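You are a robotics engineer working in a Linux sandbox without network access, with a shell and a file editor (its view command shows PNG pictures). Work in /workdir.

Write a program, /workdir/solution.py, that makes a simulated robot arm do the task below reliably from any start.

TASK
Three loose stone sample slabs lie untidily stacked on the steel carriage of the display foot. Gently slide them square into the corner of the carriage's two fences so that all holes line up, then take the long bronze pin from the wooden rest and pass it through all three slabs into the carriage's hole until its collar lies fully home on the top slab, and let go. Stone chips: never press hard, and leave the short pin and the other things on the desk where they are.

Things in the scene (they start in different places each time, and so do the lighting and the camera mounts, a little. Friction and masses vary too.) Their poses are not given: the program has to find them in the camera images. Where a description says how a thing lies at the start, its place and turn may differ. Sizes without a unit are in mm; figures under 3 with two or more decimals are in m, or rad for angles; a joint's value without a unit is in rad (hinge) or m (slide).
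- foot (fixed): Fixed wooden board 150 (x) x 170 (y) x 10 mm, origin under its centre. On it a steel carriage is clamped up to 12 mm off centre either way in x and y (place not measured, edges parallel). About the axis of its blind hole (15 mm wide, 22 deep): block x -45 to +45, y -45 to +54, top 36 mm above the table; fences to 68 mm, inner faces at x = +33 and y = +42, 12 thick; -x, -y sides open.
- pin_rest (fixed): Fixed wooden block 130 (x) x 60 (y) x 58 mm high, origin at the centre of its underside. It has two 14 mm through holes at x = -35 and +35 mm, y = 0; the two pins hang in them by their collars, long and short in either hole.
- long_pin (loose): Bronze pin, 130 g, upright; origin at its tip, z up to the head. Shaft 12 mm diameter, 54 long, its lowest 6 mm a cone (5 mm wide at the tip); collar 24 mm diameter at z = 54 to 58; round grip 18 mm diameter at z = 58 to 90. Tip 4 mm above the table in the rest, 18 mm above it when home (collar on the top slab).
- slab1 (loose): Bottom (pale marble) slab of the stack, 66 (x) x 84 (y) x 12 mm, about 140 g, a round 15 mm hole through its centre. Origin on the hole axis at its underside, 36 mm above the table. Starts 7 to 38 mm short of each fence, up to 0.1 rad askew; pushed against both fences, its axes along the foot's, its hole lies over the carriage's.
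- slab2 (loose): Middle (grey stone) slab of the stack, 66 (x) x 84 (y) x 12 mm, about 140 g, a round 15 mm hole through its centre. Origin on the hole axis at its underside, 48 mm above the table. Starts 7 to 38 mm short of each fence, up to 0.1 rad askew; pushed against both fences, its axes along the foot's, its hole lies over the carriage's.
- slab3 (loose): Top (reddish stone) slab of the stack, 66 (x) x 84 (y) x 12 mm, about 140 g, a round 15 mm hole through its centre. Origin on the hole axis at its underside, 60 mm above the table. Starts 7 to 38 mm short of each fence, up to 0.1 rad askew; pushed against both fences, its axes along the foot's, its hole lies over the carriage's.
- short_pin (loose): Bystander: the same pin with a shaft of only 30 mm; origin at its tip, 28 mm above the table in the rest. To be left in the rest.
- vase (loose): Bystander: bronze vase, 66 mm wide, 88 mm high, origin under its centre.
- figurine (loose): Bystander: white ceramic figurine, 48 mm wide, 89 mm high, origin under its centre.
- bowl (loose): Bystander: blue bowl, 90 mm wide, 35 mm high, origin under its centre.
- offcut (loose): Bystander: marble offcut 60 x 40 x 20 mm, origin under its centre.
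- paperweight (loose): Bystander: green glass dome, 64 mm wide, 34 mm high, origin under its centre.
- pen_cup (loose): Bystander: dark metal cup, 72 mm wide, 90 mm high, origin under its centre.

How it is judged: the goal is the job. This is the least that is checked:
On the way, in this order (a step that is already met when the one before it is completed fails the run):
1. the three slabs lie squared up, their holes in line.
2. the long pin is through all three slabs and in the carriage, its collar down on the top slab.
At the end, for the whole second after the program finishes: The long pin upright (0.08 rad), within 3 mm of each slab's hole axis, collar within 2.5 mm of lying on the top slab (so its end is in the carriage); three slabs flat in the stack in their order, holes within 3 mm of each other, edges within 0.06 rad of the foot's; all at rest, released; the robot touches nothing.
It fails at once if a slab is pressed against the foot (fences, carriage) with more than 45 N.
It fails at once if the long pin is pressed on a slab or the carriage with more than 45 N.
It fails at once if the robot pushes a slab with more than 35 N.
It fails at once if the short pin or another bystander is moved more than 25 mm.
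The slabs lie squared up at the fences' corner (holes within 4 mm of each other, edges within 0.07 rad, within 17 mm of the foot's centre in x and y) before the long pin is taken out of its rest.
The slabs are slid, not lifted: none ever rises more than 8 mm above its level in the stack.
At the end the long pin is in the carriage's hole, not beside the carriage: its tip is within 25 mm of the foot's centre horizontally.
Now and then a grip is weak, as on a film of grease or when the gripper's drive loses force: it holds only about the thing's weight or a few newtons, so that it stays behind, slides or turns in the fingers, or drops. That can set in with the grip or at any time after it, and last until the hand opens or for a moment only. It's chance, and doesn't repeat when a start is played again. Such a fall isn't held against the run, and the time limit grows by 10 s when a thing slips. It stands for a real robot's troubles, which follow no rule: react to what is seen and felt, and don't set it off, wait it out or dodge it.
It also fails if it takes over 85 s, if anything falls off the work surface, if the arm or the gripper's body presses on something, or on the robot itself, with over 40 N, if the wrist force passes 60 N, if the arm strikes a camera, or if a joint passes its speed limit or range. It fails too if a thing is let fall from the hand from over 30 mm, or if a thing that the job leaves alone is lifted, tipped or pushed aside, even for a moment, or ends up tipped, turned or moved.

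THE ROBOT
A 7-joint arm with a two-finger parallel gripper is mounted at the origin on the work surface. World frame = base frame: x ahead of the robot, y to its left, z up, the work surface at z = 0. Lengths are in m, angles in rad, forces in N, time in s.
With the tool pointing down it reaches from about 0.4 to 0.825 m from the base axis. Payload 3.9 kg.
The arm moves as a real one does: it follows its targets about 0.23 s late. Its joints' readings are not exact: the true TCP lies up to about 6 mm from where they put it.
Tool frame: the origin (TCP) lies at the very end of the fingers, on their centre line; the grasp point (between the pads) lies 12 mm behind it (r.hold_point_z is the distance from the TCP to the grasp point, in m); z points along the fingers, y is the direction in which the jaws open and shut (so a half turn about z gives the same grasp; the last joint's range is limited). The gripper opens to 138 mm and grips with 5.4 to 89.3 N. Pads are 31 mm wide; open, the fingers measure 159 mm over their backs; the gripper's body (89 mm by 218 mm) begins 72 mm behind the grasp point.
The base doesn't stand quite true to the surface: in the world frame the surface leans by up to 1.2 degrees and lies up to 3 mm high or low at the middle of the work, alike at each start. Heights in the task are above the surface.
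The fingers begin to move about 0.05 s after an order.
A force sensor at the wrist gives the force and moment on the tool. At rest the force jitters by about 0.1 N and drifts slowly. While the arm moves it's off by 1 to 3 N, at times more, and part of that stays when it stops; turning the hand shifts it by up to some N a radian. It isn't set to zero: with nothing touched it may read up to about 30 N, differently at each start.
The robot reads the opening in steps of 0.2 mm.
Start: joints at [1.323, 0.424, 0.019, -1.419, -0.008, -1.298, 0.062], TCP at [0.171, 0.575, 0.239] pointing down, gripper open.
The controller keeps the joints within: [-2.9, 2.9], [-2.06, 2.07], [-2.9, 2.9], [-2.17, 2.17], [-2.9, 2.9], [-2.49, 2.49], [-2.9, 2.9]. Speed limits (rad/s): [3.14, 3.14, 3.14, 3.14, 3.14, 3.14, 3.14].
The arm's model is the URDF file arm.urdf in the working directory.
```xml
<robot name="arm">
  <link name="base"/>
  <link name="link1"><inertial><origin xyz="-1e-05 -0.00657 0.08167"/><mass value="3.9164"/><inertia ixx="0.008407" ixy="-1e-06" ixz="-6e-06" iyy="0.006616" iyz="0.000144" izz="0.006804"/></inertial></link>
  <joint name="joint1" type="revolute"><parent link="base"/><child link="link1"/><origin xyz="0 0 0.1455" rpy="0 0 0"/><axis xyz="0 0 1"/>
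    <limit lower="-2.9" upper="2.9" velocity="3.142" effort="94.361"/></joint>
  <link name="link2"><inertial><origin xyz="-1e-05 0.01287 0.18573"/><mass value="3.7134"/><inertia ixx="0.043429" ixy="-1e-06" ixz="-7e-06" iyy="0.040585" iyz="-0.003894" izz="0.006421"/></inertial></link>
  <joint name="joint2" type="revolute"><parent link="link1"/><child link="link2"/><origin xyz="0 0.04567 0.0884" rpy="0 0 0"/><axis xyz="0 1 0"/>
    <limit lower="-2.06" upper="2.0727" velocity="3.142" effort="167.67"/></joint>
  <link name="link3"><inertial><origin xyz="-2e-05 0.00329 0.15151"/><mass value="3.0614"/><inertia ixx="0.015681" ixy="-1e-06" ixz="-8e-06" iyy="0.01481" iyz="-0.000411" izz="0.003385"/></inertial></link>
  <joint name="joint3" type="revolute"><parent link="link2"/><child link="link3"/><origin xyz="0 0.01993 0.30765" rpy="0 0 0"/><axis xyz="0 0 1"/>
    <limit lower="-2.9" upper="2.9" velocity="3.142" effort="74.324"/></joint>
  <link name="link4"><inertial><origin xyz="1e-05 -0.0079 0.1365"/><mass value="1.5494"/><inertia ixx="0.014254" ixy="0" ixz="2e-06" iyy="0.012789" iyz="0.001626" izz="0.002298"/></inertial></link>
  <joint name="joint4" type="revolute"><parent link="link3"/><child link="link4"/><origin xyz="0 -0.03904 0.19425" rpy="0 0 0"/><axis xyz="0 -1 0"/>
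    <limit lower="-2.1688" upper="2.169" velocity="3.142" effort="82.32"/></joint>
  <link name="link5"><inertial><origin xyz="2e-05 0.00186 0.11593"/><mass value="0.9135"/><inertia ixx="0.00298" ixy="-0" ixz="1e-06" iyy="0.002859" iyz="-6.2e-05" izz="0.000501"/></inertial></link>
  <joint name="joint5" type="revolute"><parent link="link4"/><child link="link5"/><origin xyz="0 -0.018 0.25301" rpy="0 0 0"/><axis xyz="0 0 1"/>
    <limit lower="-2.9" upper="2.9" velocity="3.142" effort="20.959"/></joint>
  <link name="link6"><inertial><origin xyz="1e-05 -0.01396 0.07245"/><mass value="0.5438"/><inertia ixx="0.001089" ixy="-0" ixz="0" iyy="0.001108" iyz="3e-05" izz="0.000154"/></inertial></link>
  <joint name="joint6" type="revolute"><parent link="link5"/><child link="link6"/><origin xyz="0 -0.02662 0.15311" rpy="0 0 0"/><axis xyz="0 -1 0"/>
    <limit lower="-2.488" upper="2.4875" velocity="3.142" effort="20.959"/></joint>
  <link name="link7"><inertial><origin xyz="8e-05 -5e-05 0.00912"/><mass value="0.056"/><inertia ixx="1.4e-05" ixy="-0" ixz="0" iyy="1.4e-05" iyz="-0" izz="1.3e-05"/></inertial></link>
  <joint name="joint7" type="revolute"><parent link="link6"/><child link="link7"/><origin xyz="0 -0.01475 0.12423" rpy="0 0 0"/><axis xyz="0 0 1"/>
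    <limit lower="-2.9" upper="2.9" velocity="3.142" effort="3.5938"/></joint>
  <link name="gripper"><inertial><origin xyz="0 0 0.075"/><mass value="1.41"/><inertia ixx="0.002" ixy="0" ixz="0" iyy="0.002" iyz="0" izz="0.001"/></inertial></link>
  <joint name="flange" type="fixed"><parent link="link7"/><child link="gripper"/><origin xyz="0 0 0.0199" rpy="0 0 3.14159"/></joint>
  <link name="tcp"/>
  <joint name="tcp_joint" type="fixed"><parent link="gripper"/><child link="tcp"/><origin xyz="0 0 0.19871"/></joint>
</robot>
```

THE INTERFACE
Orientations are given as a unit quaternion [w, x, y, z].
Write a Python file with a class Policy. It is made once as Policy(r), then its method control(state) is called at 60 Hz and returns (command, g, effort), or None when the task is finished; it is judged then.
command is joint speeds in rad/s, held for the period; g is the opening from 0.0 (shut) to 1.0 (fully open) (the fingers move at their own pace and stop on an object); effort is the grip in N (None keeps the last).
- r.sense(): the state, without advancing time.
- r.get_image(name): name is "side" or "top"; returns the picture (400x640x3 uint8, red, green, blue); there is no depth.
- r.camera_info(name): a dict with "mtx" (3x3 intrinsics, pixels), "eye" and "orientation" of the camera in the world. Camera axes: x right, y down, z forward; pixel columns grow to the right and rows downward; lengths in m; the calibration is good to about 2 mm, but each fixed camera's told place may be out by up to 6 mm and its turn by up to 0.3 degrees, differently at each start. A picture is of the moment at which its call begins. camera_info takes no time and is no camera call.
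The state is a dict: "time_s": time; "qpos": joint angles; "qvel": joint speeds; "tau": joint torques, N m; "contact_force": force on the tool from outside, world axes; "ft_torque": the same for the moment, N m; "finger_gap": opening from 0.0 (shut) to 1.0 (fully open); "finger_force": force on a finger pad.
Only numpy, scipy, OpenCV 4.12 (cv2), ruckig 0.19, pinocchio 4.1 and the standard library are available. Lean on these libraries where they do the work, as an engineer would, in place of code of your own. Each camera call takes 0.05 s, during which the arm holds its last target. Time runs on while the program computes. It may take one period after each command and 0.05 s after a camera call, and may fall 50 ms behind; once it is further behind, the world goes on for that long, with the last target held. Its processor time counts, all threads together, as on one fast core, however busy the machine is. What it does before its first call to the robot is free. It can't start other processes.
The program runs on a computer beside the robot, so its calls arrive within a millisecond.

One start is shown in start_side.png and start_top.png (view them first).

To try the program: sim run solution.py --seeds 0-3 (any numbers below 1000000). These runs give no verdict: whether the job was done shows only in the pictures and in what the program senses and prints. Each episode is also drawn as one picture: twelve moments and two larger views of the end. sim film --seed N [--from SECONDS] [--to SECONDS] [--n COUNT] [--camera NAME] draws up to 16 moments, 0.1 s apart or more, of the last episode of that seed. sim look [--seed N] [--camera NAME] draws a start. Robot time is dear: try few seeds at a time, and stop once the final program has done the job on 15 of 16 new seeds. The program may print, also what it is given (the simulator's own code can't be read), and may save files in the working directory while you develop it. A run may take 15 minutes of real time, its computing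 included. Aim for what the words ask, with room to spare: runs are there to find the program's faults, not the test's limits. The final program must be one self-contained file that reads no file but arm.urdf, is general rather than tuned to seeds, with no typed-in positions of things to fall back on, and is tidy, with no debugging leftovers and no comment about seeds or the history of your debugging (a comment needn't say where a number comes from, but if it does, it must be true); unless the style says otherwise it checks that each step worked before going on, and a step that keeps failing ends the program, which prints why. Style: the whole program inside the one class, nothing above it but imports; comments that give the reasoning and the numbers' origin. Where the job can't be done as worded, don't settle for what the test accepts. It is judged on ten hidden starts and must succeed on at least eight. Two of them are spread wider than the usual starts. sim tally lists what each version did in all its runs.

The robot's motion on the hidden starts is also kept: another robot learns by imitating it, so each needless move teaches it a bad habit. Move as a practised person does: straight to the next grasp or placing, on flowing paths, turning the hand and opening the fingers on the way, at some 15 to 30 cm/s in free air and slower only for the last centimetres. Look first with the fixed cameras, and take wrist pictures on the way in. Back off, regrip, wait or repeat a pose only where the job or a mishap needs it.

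View /workdir/start_side.png

View /workdir/start_top.png

```bash
cd /workdir; ls -la; sim --help; cat arm.urdf | head -50; nproc; python3 -V
```

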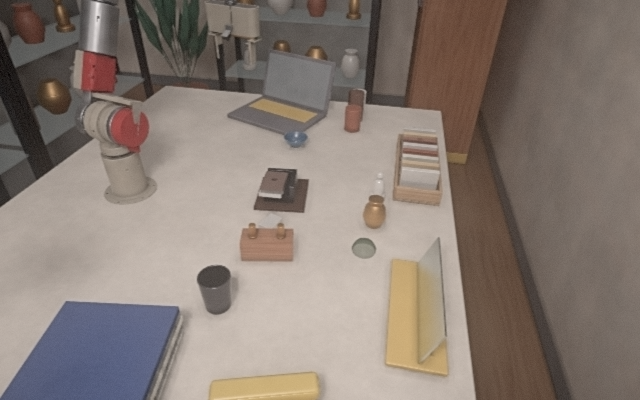

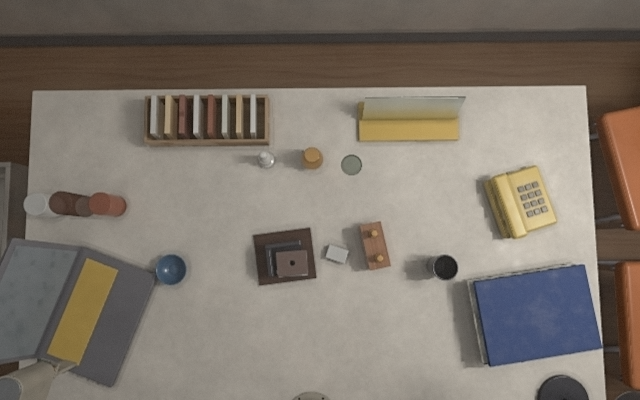

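```text
total 628
drwxr-xr-x  3 agent agent   4096 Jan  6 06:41 .
drwxr-xr-x 23 root  root    4096 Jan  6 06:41 ..
-rw-r--r--  1 agent agent   3475 Jan  1  1970 arm.urdf
drwxr-xr-x  2 agent agent   4096 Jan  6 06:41 pics
-rw-r--r--  1 agent agent 323193 Jan  1  1970 start_side.png
-rw-r--r--  1 agent agent 301873 Jan  1  1970 start_top.png
usage: sim [-h] {run,look,film,tally} ...

positional arguments:
  {run,look,film,tally}

options:
  -h, --help            show this help message and exit
<robot name="arm">
  <link name="base"/>
  <link name="link1"><inertial><origin xyz="-1e-05 -0.00657 0.08167"/><mass value="3.9164"/><inertia ixx="0.008407" ixy="-1e-06" ixz="-6e-06" iyy="0.006616" iyz="0.000144" izz="0.006804"/></inertial></link>
  <joint name="joint1" type="revolute"><parent link="base"/><child link="link1"/><origin xyz="0 0 0.1455" rpy="0 0 0"/><axis xyz="0 0 1"/>
    <limit lower="-2.9" upper="2.9" velocity="3.142" effort="94.361"/></joint>
  <link name="link2"><inertial><origin xyz="-1e-05 0.01287 0.18573"/><mass value="3.7134"/><inertia ixx="0.043429" ixy="-1e-06" ixz="-7e-06" iyy="0.040585" iyz="-0.003894" izz="0.006421"/></inertial></link>
  <joint name="joint2" type="revolute"><parent link="link1"/><child link="link2"/><origin xyz="0 0.04567 0.0884" rpy="0 0 0"/><axis xyz="0 1 0"/>
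    <limit lower="-2.06" upper="2.0727" velocity="3.142" effort="167.67"/></joint>
  <link name="link3"><inertial><origin xyz="-2e-05 0.00329 0.15151"/><mass value="3.0614"/><inertia ixx="0.015681" ixy="-1e-06" ixz="-8e-06" iyy="0.01481" iyz="-0.000411" izz="0.003385"/></inertial></link>
  <joint name="joint3" type="revolute"><parent link="link2"/><child link="link3"/><origin xyz="0 0.01993 0.30765" rpy="0 0 0"/><axis xyz="0 0 1"/>
    <limit lower="-2.9" upper="2.9" velocity="3.142" effort="74.324"/></joint>
  <link name="link4"><inertial><origin xyz="1e-05 -0.0079 0.1365"/><mass value="1.5494"/><inertia ixx="0.014254" ixy="0" ixz="2e-06" iyy="0.012789" iyz="0.001626" izz="0.002298"/></inertial></link>
  <joint name="joint4" type="revolute"><parent link="link3"/><child link="link4"/><origin xyz="0 -0.03904 0.19425" rpy="0 0 0"/><axis xyz="0 -1 0"/>
    <limit lower="-2.1688" upper="2.169" velocity="3.142" effort="82.32"/></joint>
  <link name="link5"><inertial><origin xyz="2e-05 0.00186 0.11593"/><mass value="0.9135"/><inertia ixx="0.00298" ixy="-0" ixz="1e-06" iyy="0.002859" iyz="-6.2e-05" izz="0.000501"/></inertial></link>
  <joint name="joint5" type="revolute"><parent link="link4"/><child link="link5"/><origin xyz="0 -0.018 0.25301" rpy="0 0 0"/><axis xyz="0 0 1"/>
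    <limit lower="-2.9" upper="2.9" velocity="3.142" effort="20.959"/></joint>
  <link name="link6"><inertial><origin xyz="1e-05 -0.01396 0.07245"/><mass value="0.5438"/><inertia ixx="0.001089" ixy="-0" ixz="0" iyy="0.001108" iyz="3e-05" izz="0.000154"/></inertial></link>
  <joint name="joint6" type="revolute"><parent link="link5"/><child link="link6"/><origin xyz="0 -0.02662 0.15311" rpy="0 0 0"/><axis xyz="0 -1 0"/>
    <limit lower="-2.488" upper="2.4875" velocity="3.142" effort="20.959"/></joint>
  <link name="link7"><inertial><origin xyz="8e-05 -5e-05 0.00912"/><mass value="0.056"/><inertia ixx="1.4e-05" ixy="-0" ixz="0" iyy="1.4e-05" iyz="-0" izz="1.3e-05"/></inertial></link>
  <joint name="joint7" type="revolute"><parent link="link6"/><child link="link7"/><origin xyz="0 -0.01475 0.12423" rpy="0 0 0"/><axis xyz="0 0 1"/>
    <limit lower="-2.9" upper="2.9" velocity="3.142" effort="3.5938"/></joint>
  <link name="gripper"><inertial><origin xyz="0 0 0.075"/><mass value="1.41"/><inertia ixx="0.002" ixy="0" ixz="0" iyy="0.002" iyz="0" izz="0.001"/></inertial></link>
  <joint name="flange" type="fixed"><parent link="link7"/><child link="gripper"/><origin xyz="0 0 0.0199" rpy="0 0 3.14159"/></joint>
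  <link name="tcp"/>
  <joint name="tcp_joint" type="fixed"><parent link="gripper"/><child link="tcp"/><origin xyz="0 0 0.19871"/></joint>
</robot>4
Python 3.13.15
```

```bash
cd /workdir; for c in run look film tally; do sim $c --help; done; ls pics; python3 -c "import cv2,pinocchio,ruckig,scipy;print('ok')"; pip list 2>/dev/null
```

```bash
cd /workdir; python3 -c "
import cv2,numpy as np
a=cv2.imread('start_top.png')[200:310,235:415];b=cv2.imread('start_side.png')[155:275,200:380]
cv2.imwrite('z.png',np.vstack([cv2.resize(x,None,fx=6,fy=6,interpolation=cv2.INTER_CUBIC) for x in (a,b)]))"
```

View /workdir/z.png

```text
usage: sim run [-h] [--seeds SEEDS] [--film] program

positional arguments:
  program

options:
  -h, --help     show this help message and exit
  --seeds SEEDS
  --film
usage: sim look [-h] [--seed SEED] [--camera CAMERA]

options:
  -h, --help       show this help message and exit
  --seed SEED
  --camera CAMERA
usage: sim film [-h] [--seed SEED] [--from START] [--to STOP] [--n N]
                [--camera CAMERA]

options:
  -h, --help       show this help message and exit
  --seed SEED
  --from START
  --to STOP
  --n N
  --camera CAMERA
usage: sim tally [-h] [program]

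positional arguments:
  program

options:
  -h, --help  show this help message and exit
ok
```

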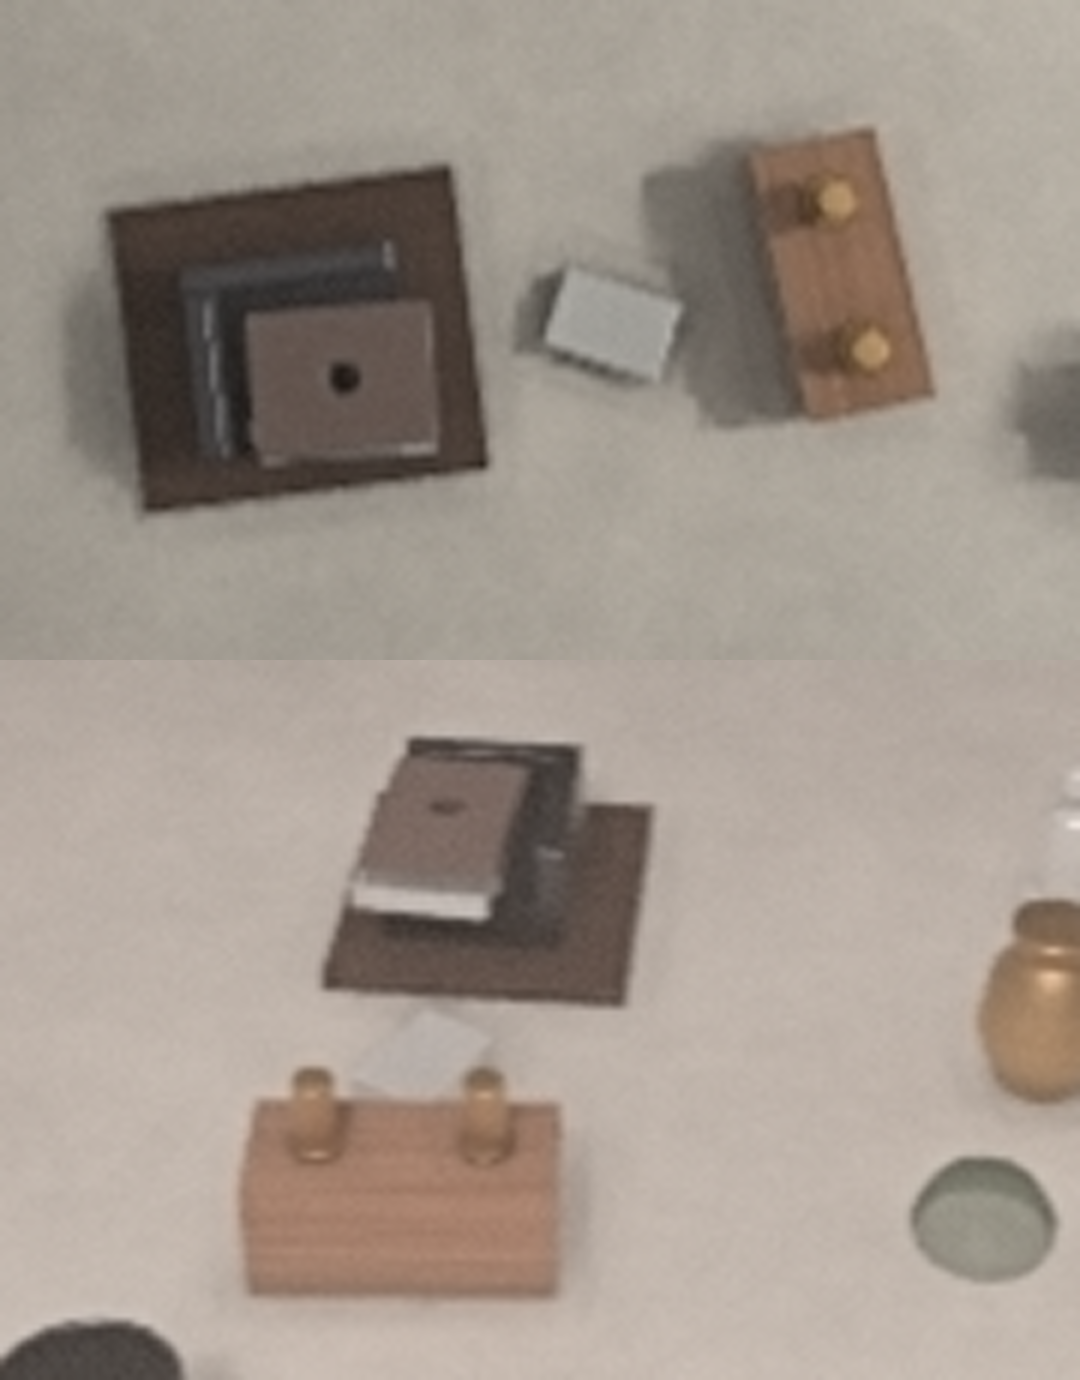

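```bash
cd /workdir; for s in 0 1 2; do sim look --seed $s; done; sim look --seed 0 --camera wrist; ls -la pics
```

```text
picture: /workdir/pics/look_1.png
picture: /workdir/pics/look_2.png
picture: /workdir/pics/look_3.png
total 1040
drwxr-xr-x 2 agent agent   4096 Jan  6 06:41 .
drwxr-xr-x 3 agent agent   4096 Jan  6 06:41 ..
-rw-r--r-- 1 agent agent 358358 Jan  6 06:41 look_1.png
-rw-r--r-- 1 agent agent 339611 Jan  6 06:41 look_2.png
-rw-r--r-- 1 agent agent 352393 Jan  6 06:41 look_3.png
refused: cameras: side, top
```

View /workdir/pics/look_1.png

View /workdir/pics/look_2.png

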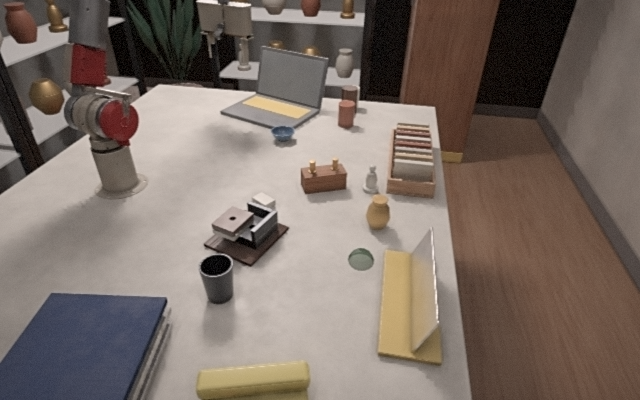

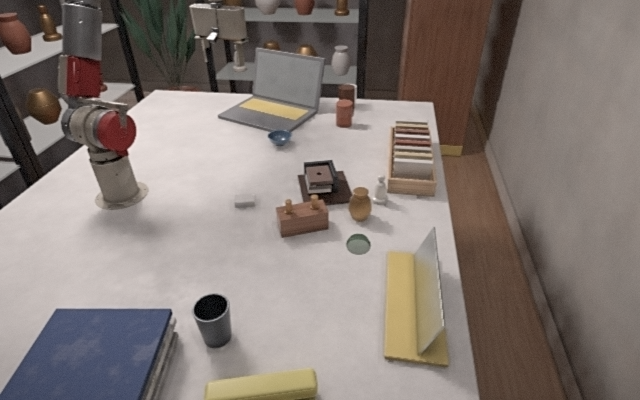

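```bash
cd /workdir; mkdir -p data dev; cat > dev/cap.py <<'E'
import numpy as np, pickle, os, time
class Policy:
    def __init__(s,r):
        s.r=r
    def control(s,st):
        r=s.r
        d={'state':st}
        for c in('top','side'):
            d[c]=[r.get_image(c) for _ in range(4)]
            d[c+'_i']=r.camera_info(c)
        n=len(os.listdir('data'))
        pickle.dump(d,open('data/c%03d_%d.pkl'%(n,os.getpid()),'wb'))
        print(st,d['top_i'],d['side_i'],[a for a in dir(r) if a[0]!='_'],r.hold_point_z)
        return None
E
time sim run dev/cap.py --seeds 0-0; ls data
```

```text
seed 0: ran (1.7 s)
  peaks (forces smoothed over 0.04 s; joint_speed as a share of its limit): {'wrist_N': 3.15, 'joint_speed': 0.01}
  printed:
    {'time_s': 0.0, 'qpos': array([ 1.3270011 ,  0.43340128,  0.02612821, -1.42753511, -0.00391063,
           -1.29530556,  0.06331139]), 'qvel': array([-0.01372841, -0.03521207, -0.00139756,  0.03499689,  0.0075756 ,
           -0.01543617, -0.00024869]), 'tau': array([-1.30664118e+00, -2.79507565e+01, -1.26154130e+00,  1.22078362e+01,
           -8.30066639e-01, -1.17810033e-01,  2.48229558e-02]), 'contact_force': array([ 2.70879716,  5.09097983, -8.52003405]), 'ft_torque': array([ 0.13012734, -0.16571479, -0.05941599]), 'finger_force': 0.0, 'finger_gap': 1.0003924989097253} {'mtx': array([[406.19930089,   0.        , 318.74011723],
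           [  0.        , 406.19930089, 207.94430388],
           [  0.        ,   0.        ,   1.        ]]), 'eye': array([ 0.53775503, -0.03406993,  1.20365312]), 'orientation': array([ 0.01939361, -0.70425162,  0.7093274 , -0.02254315])} {'mtx': array([[421.02700509,   0.        , 313.10975432],
           [  0.        , 421.02700509, 196.40221422],
           [  0.        ,   0.        ,   1.        ]]), 'eye': array([ 0.78503921, -0.96104908,  0.70465841]), 'orientation': array([-0.46570073,  0.88000979,  0.08095282, -0.04639216])} ['PlanningError', 'camera_info', 'get_image', 'hold_point_z', 'sense'] 0.0115
1 run
c000_1119.pkl

real	0m7.535s
user	0m0.041s
sys	0m0.008s
```

```bash
cd /workdir; for s in $(seq 1 23); do sim run dev/cap.py --seeds $s-$s >/dev/null; done; ls data; cat > dev/mont.py <<'E'
import pickle,glob,cv2,numpy as np
fs=sorted(glob.glob('data/c*.pkl'))
D=[pickle.load(open(f,'rb')) for f in fs]
for k in range(2):
    ims=[np.mean(d['top'],0).astype(np.uint8)[110:350,160:520,::-1] for d in D[k*12:k*12+12]]
    ims=[cv2.resize(i,None,fx=1.4,fy=1.4,interpolation=cv2.INTER_CUBIC) for i in ims]
    cv2.imwrite(f'm{k}.png',np.vstack([np.hstack(ims[i*3:i*3+3]) for i in range(4)]))
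print(np.std(np.array(D[0]['top'],float),0).mean())
E
python3 dev/mont.py
```

View /workdir/m0.png

View /workdir/m1.png

```text
c000_1119.pkl
c001_1463.pkl
c002_1791.pkl
c003_2119.pkl
c004_2447.pkl
c005_2775.pkl
c006_3103.pkl
c007_3431.pkl
c008_3759.pkl
c009_4087.pkl
c010_4539.pkl
c011_4867.pkl
c012_5629.pkl
c013_5957.pkl
c014_6285.pkl
c015_6613.pkl
c016_7375.pkl
c017_7703.pkl
c018_8031.pkl
c019_8669.pkl
c020_9431.pkl
c021_9759.pkl
c022_10087.pkl
c023_10415.pkl
1.214870494299589
```

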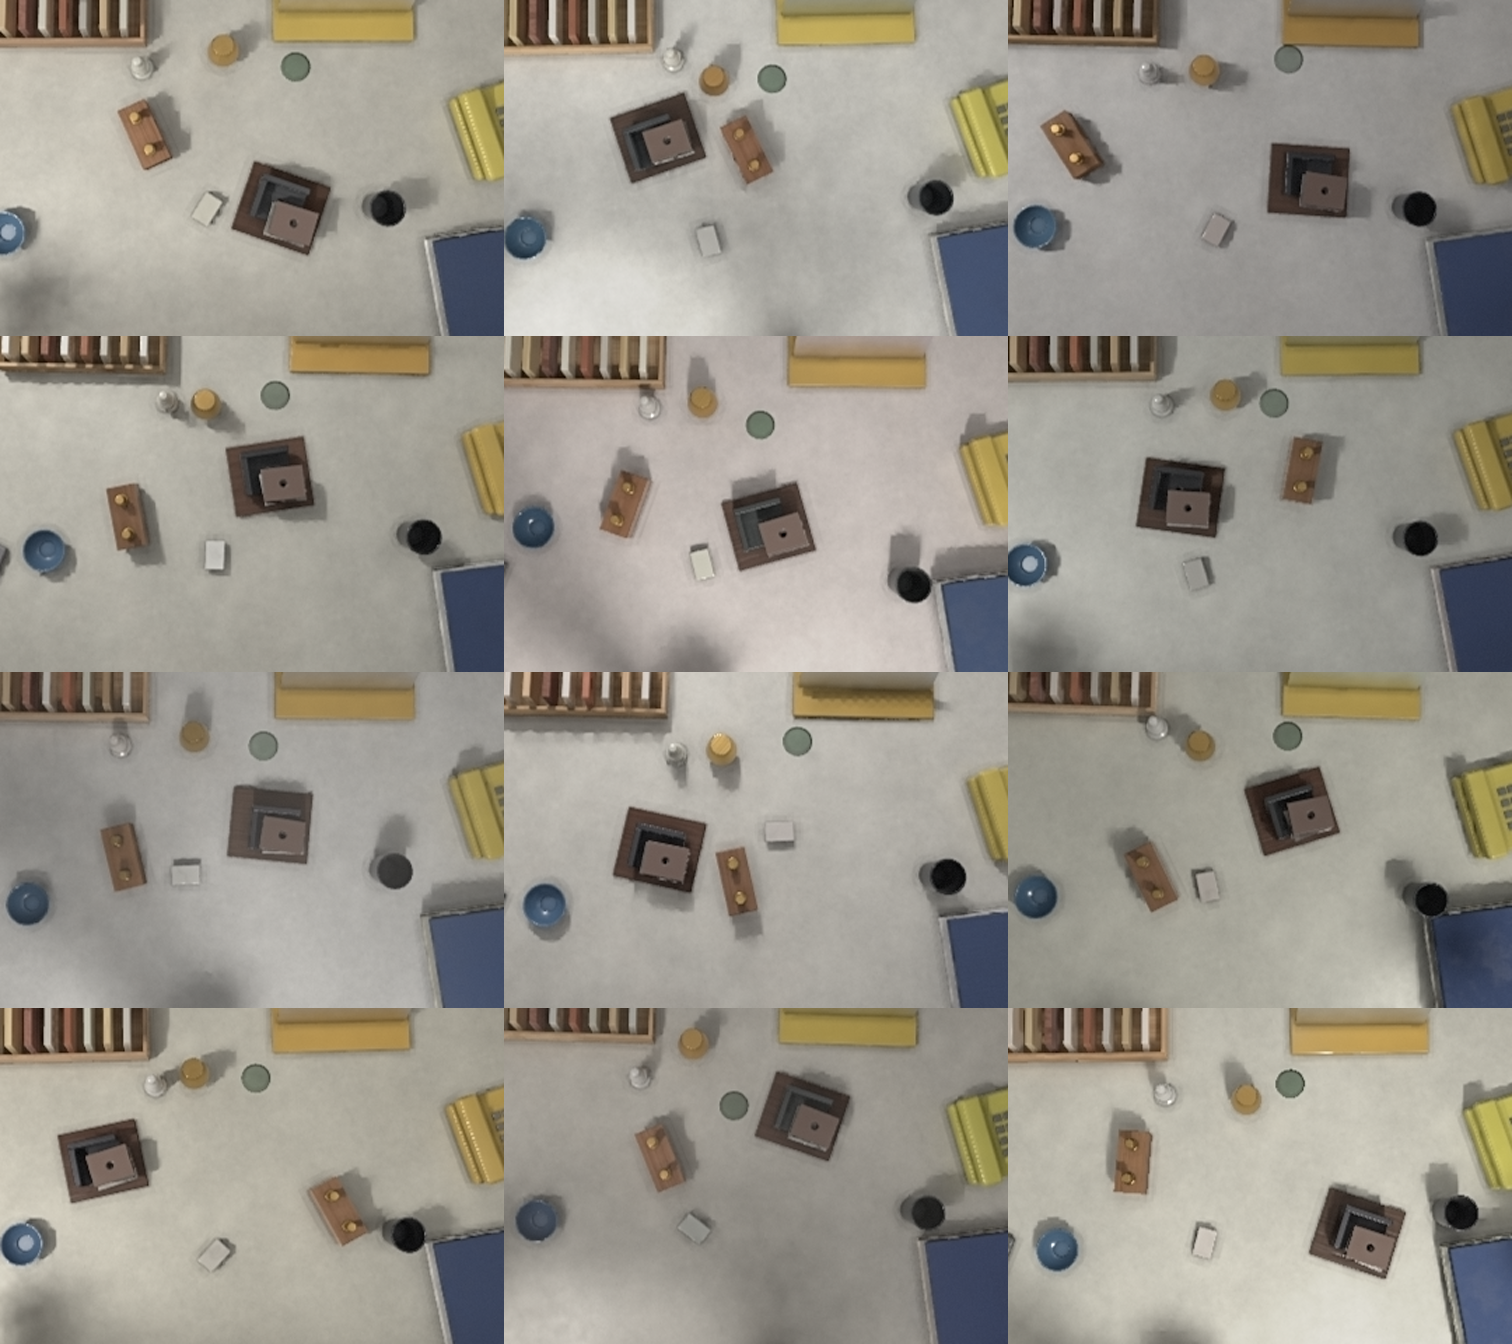

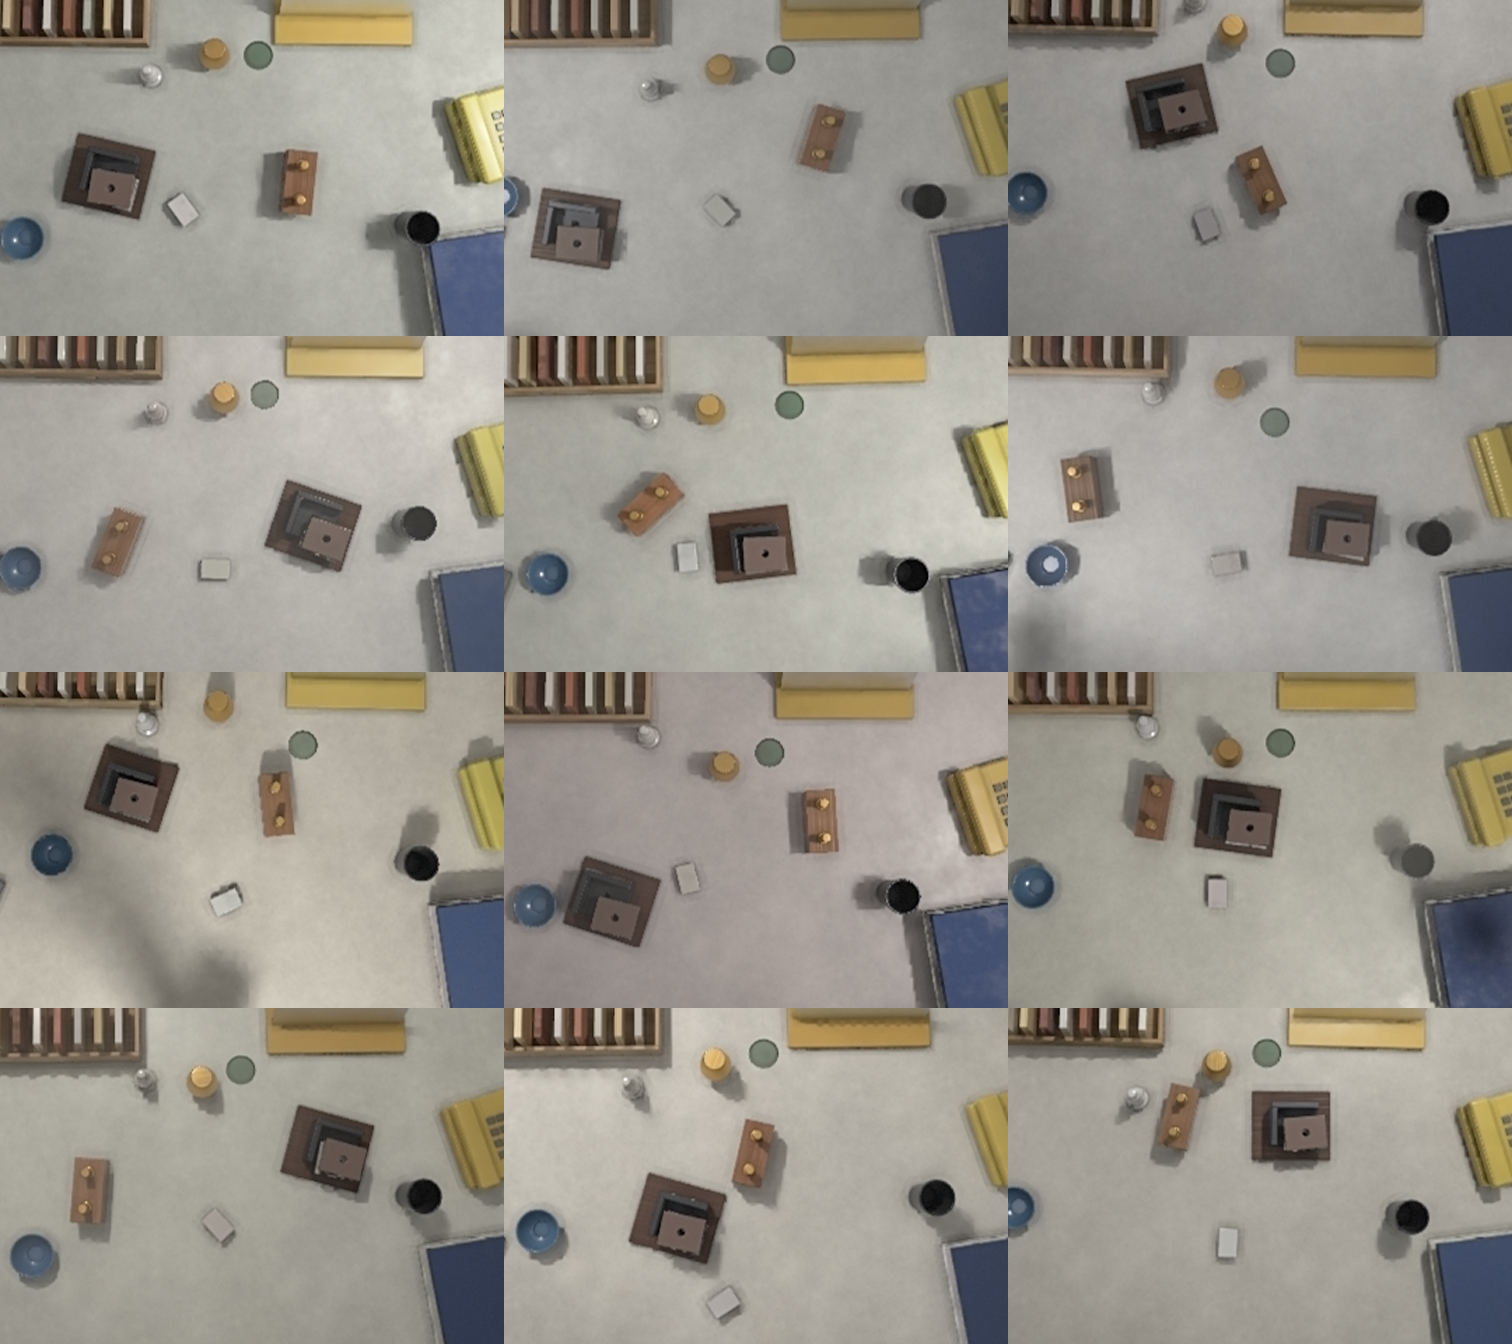

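```bash
cd /workdir; cat > dev/common.py <<'E'
import pickle,glob,cv2,numpy as np
from scipy.spatial.transform import Rotation as Rot
def load():
    return [pickle.load(open(f,'rb')) for f in sorted(glob.glob('/workdir/data/c*.pkl'))]
def cam(i):
    q=i['orientation'];return i['mtx'],Rot.from_quat([*q[1:],q[0]]).as_matrix(),i['eye']
def proj(i,P):
    K,R,e=cam(i);p=(np.asarray(P)-e)@R@K.T;return p[...,:2]/p[...,2:]
def back(i,uv,z):
    K,R,e=cam(i);d=R@np.linalg.solve(K,[*uv,1]);return e+d*(z-e[2])/d[2]
E
cat > dev/rests.py <<'E'
from common import *
D=load()
px=[(147,135),(748-504,150),(1073-1008,145),(127,517-336),(625-504,503-336),(1303-1008,470-336),(123,857-672),(737-504,882-672),(1152-1008,875-672),(338,1210-1008),(660-504,1157-1008),(1133-1008,1162-1008)]
o=[]
for d,p in zip(D,px):
    uv=np.array(p)/1.4+[160,110]
    P=back(d['top_i'],uv,.058)
    row=[]
    for c in('top','side'):
        u=proj(d[c+'_i'],P)
        im=np.mean(d[c],0).astype(np.float32)[...,::-1].copy()
        t=cv2.getRectSubPix(im,(64,64),tuple(map(float,u)))
        row.append(cv2.resize(t,None,fx=5,fy=5,interpolation=cv2.INTER_LANCZOS4))
    o.append(np.hstack(row))
cv2.imwrite('z.png',np.clip(1.2*np.vstack([np.hstack(o[i*3:i*3+3]) for i in range(4)]),0,255).astype(np.uint8))
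E
python3 dev/rests.py
```

View /workdir/z.png

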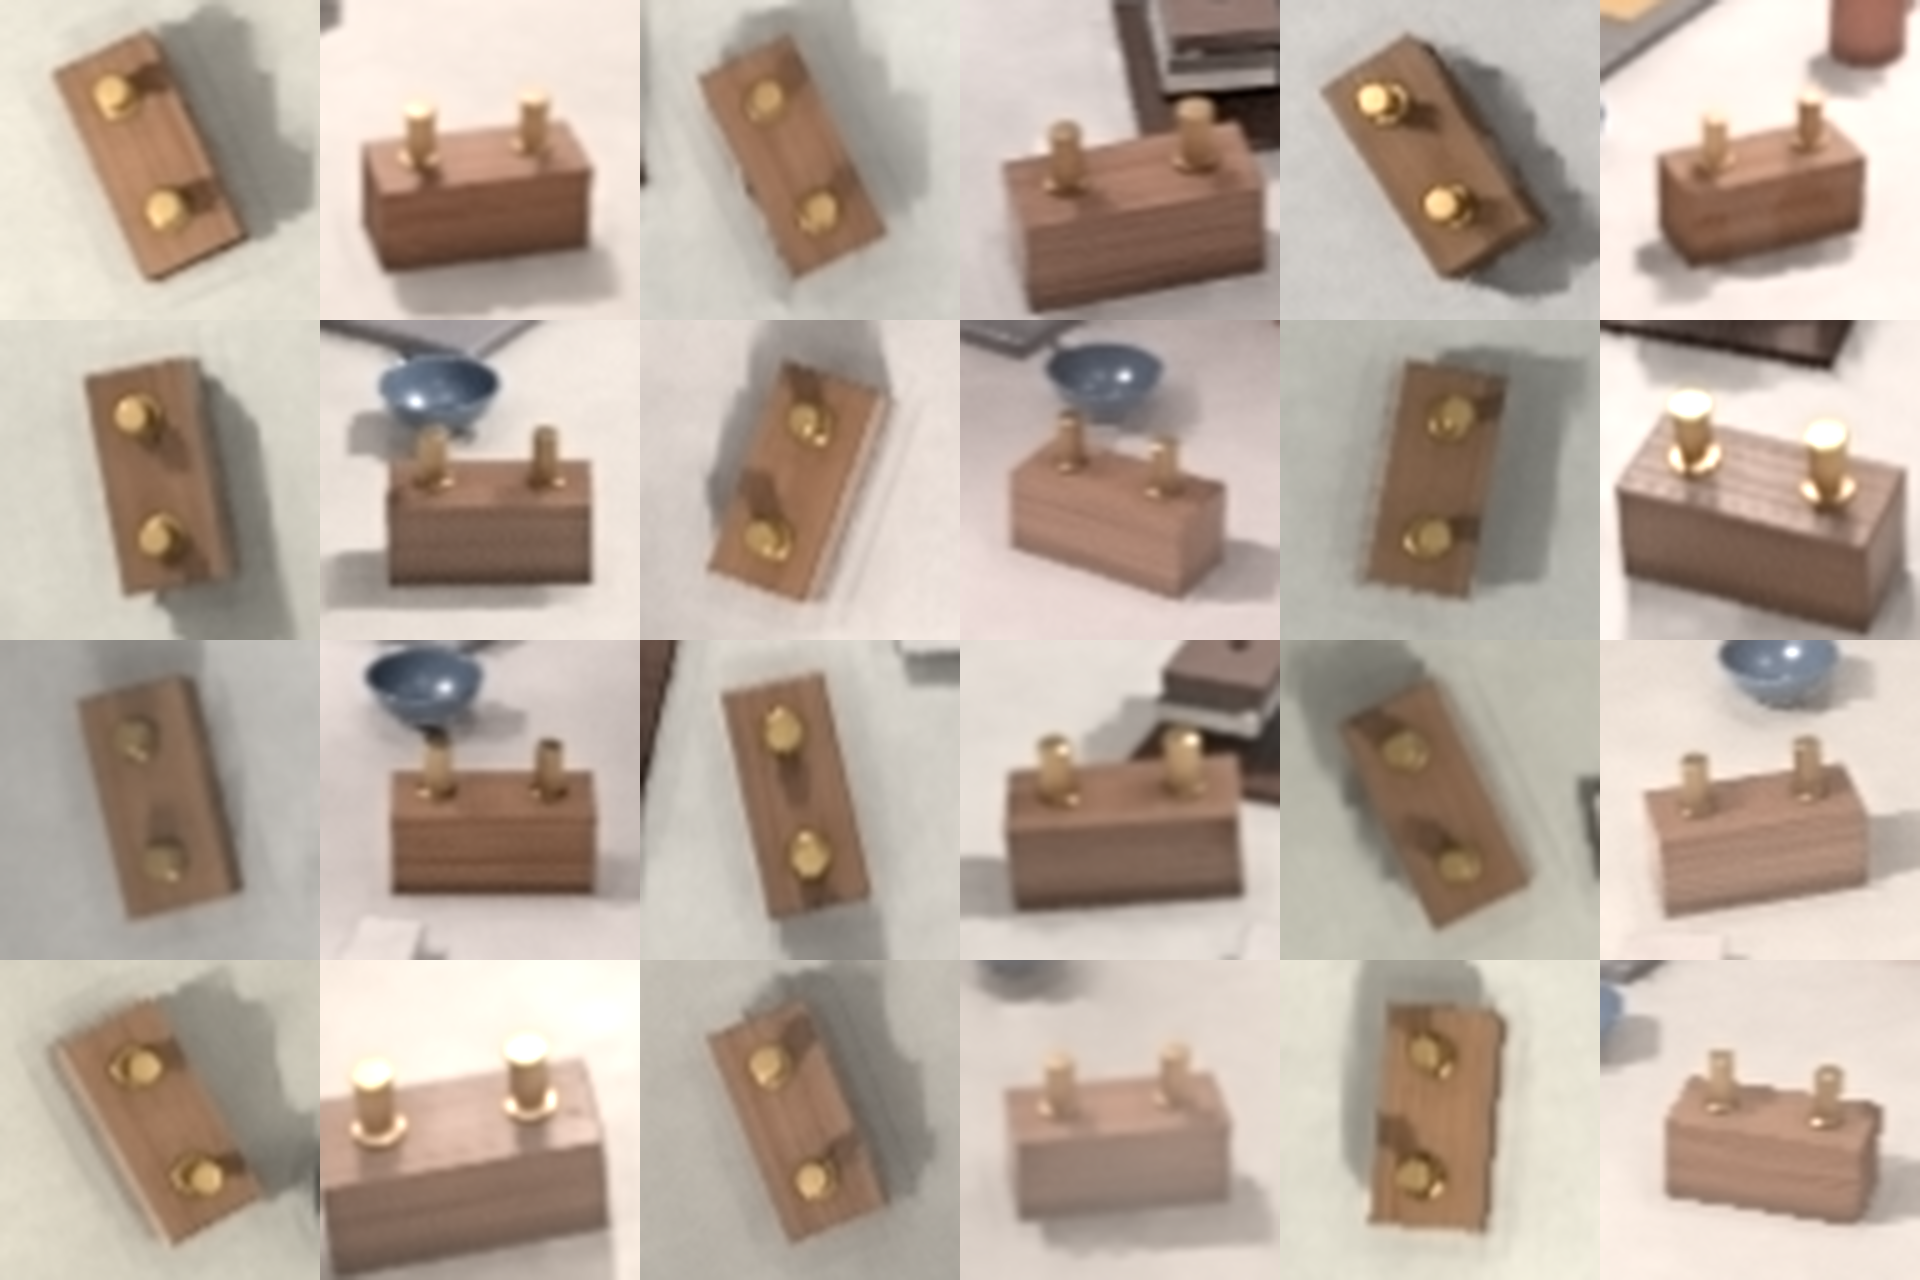

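```bash
cd /workdir; cat > dev/base.py <<'E'
import numpy as np, pickle, os, pinocchio as pin
from scipy.spatial.transform import Rotation as Rot, Slerp
class Base:
    def __init__(s,r):
        s.r=r; s.m=pin.buildModelFromUrdf('arm.urdf'); s.d=s.m.createData(); s.f=s.m.getFrameId('tcp')
        s.gen=None; s.g=1.; s.eff=20.; s.log=[]; s.pics=[]
    def fk(s,q):
        pin.framesForwardKinematics(s.m,s.d,q);T=s.d.oMf[s.f];return T.translation.copy(),T.rotation.copy()
    def ik(s,p,R,q):
        q=q.copy()
        for _ in range(3):
            p0,R0=s.fk(q);e=np.r_[p-p0,pin.log3(R@R0.T)]
            J=pin.computeFrameJacobian(s.m,s.d,q,s.f,pin.LOCAL_WORLD_ALIGNED)
            q+=J.T@np.linalg.solve(J@J.T+1e-4*np.eye(6),e)
        return q
    def down(s,yaw): return Rot.from_euler('z',yaw).as_matrix()@np.diag([1.,-1,-1])
    def control(s,st):
        s.st=st
        if s.gen is None: s.q=st['qpos'].copy(); s.gen=s.main()
        s.log.append(np.r_[st['time_s'],s.fk(s.q)[0],s.fk(st['qpos'])[0],st['contact_force'],st['ft_torque'],st['finger_gap'],st['finger_force'],s.g,s.q,st['qpos']])
        try: qn=next(s.gen)
        except StopIteration:
            pickle.dump((np.array(s.log),s.pics),open('last.pkl','wb'));return None
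        if qn is None: qn=s.q
        v=np.clip((qn-s.q)*60,-2.5,2.5); s.q=s.q+v/60
        return v,s.g,s.eff
    def wait(s,T):
        for _ in range(int(T*60)): yield None
    def move(s,p,R,T):
        p0,R0=s.fk(s.q);w=pin.log3(R@R0.T);n=int(T*60)
        for i in range(1,n+1):
            u=i/n;u=u**3*(10-15*u+6*u*u)
            yield s.ik(p0+u*(np.array(p)-p0),pin.exp3(u*w)@R0,s.q)
    def movej(s,q,T):
        q0=s.q.copy();n=int(T*60)
        for i in range(1,n+1):
            u=i/n;u=u**3*(10-15*u+6*u*u)
            yield q0+u*(q-q0)
    def snap(s,*cs):
        for c in cs: s.pics.append((c,s.r.get_image(c),s.r.camera_info(c),s.fk(s.st['qpos']),s.st['finger_gap']))
E
python3 - <<'E'
import sys;sys.path.insert(0,'dev')
from base import *
b=Base(None);q=np.array([1.323, 0.424, 0.019, -1.419, -0.008, -1.298, 0.062])
print(b.fk(q))
np.set_printoptions(precision=3,suppress=True)
from scipy.optimize import least_squares
def sol(p,R,q0):
    f=lambda q:np.r_[b.fk(q)[0]-p,.3*pin.log3(b.fk(q)[1]@R.T),.003*(q-q0)]
    r=least_squares(f,q0,bounds=(b.m.lowerPositionLimit+.1,b.m.upperPositionLimit-.1));return r.x,r.fun[:6]
for y in(-1.57,0,1.57,3.14): print(y,sol(np.array([.6,0,.1]),b.down(y),np.r_[0,q[1:]]))
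R=np.array([[0,0,1],[0,1,0],[-1,0,0.]])
print(sol(np.array([.62,-.03,.98]),R,np.array([0,-.5,0,-1.5,0,-.5,0])))
E
```

```text
(array([0.17141999, 0.57513238, 0.23890928]), array([[ 2.86264106e-01,  9.58150750e-01,  4.34847944e-05],
       [ 9.58150523e-01, -2.86264069e-01,  6.76577298e-04],
       [ 6.60711180e-04, -1.52014817e-04, -9.99999770e-01]]))
-1.57 (array([ 0.298,  0.629, -0.383, -1.533,  0.259, -1.029,  1.417]), array([ 0., -0.,  0.,  0.,  0.,  0.]))
0 (array([ 0.043,  0.538,  0.017, -1.609, -0.011, -0.994,  0.064]), array([ 0., -0.,  0.,  0.,  0.,  0.]))
1.57 (array([-0.22 ,  0.506,  0.394, -1.681, -0.223, -1.   , -1.319]), array([ 0.,  0.,  0., -0.,  0., -0.]))
3.14 (array([ 0.497,  0.79 , -0.785, -1.466,  0.588, -1.131,  2.75 ]), array([-0., -0., -0.,  0., -0.,  0.]))
(array([ 1.771, -0.176, -1.181, -1.001, -0.923, -0.767, -2.577]), array([-0., -0., -0.,  0., -0., -0.]))
```

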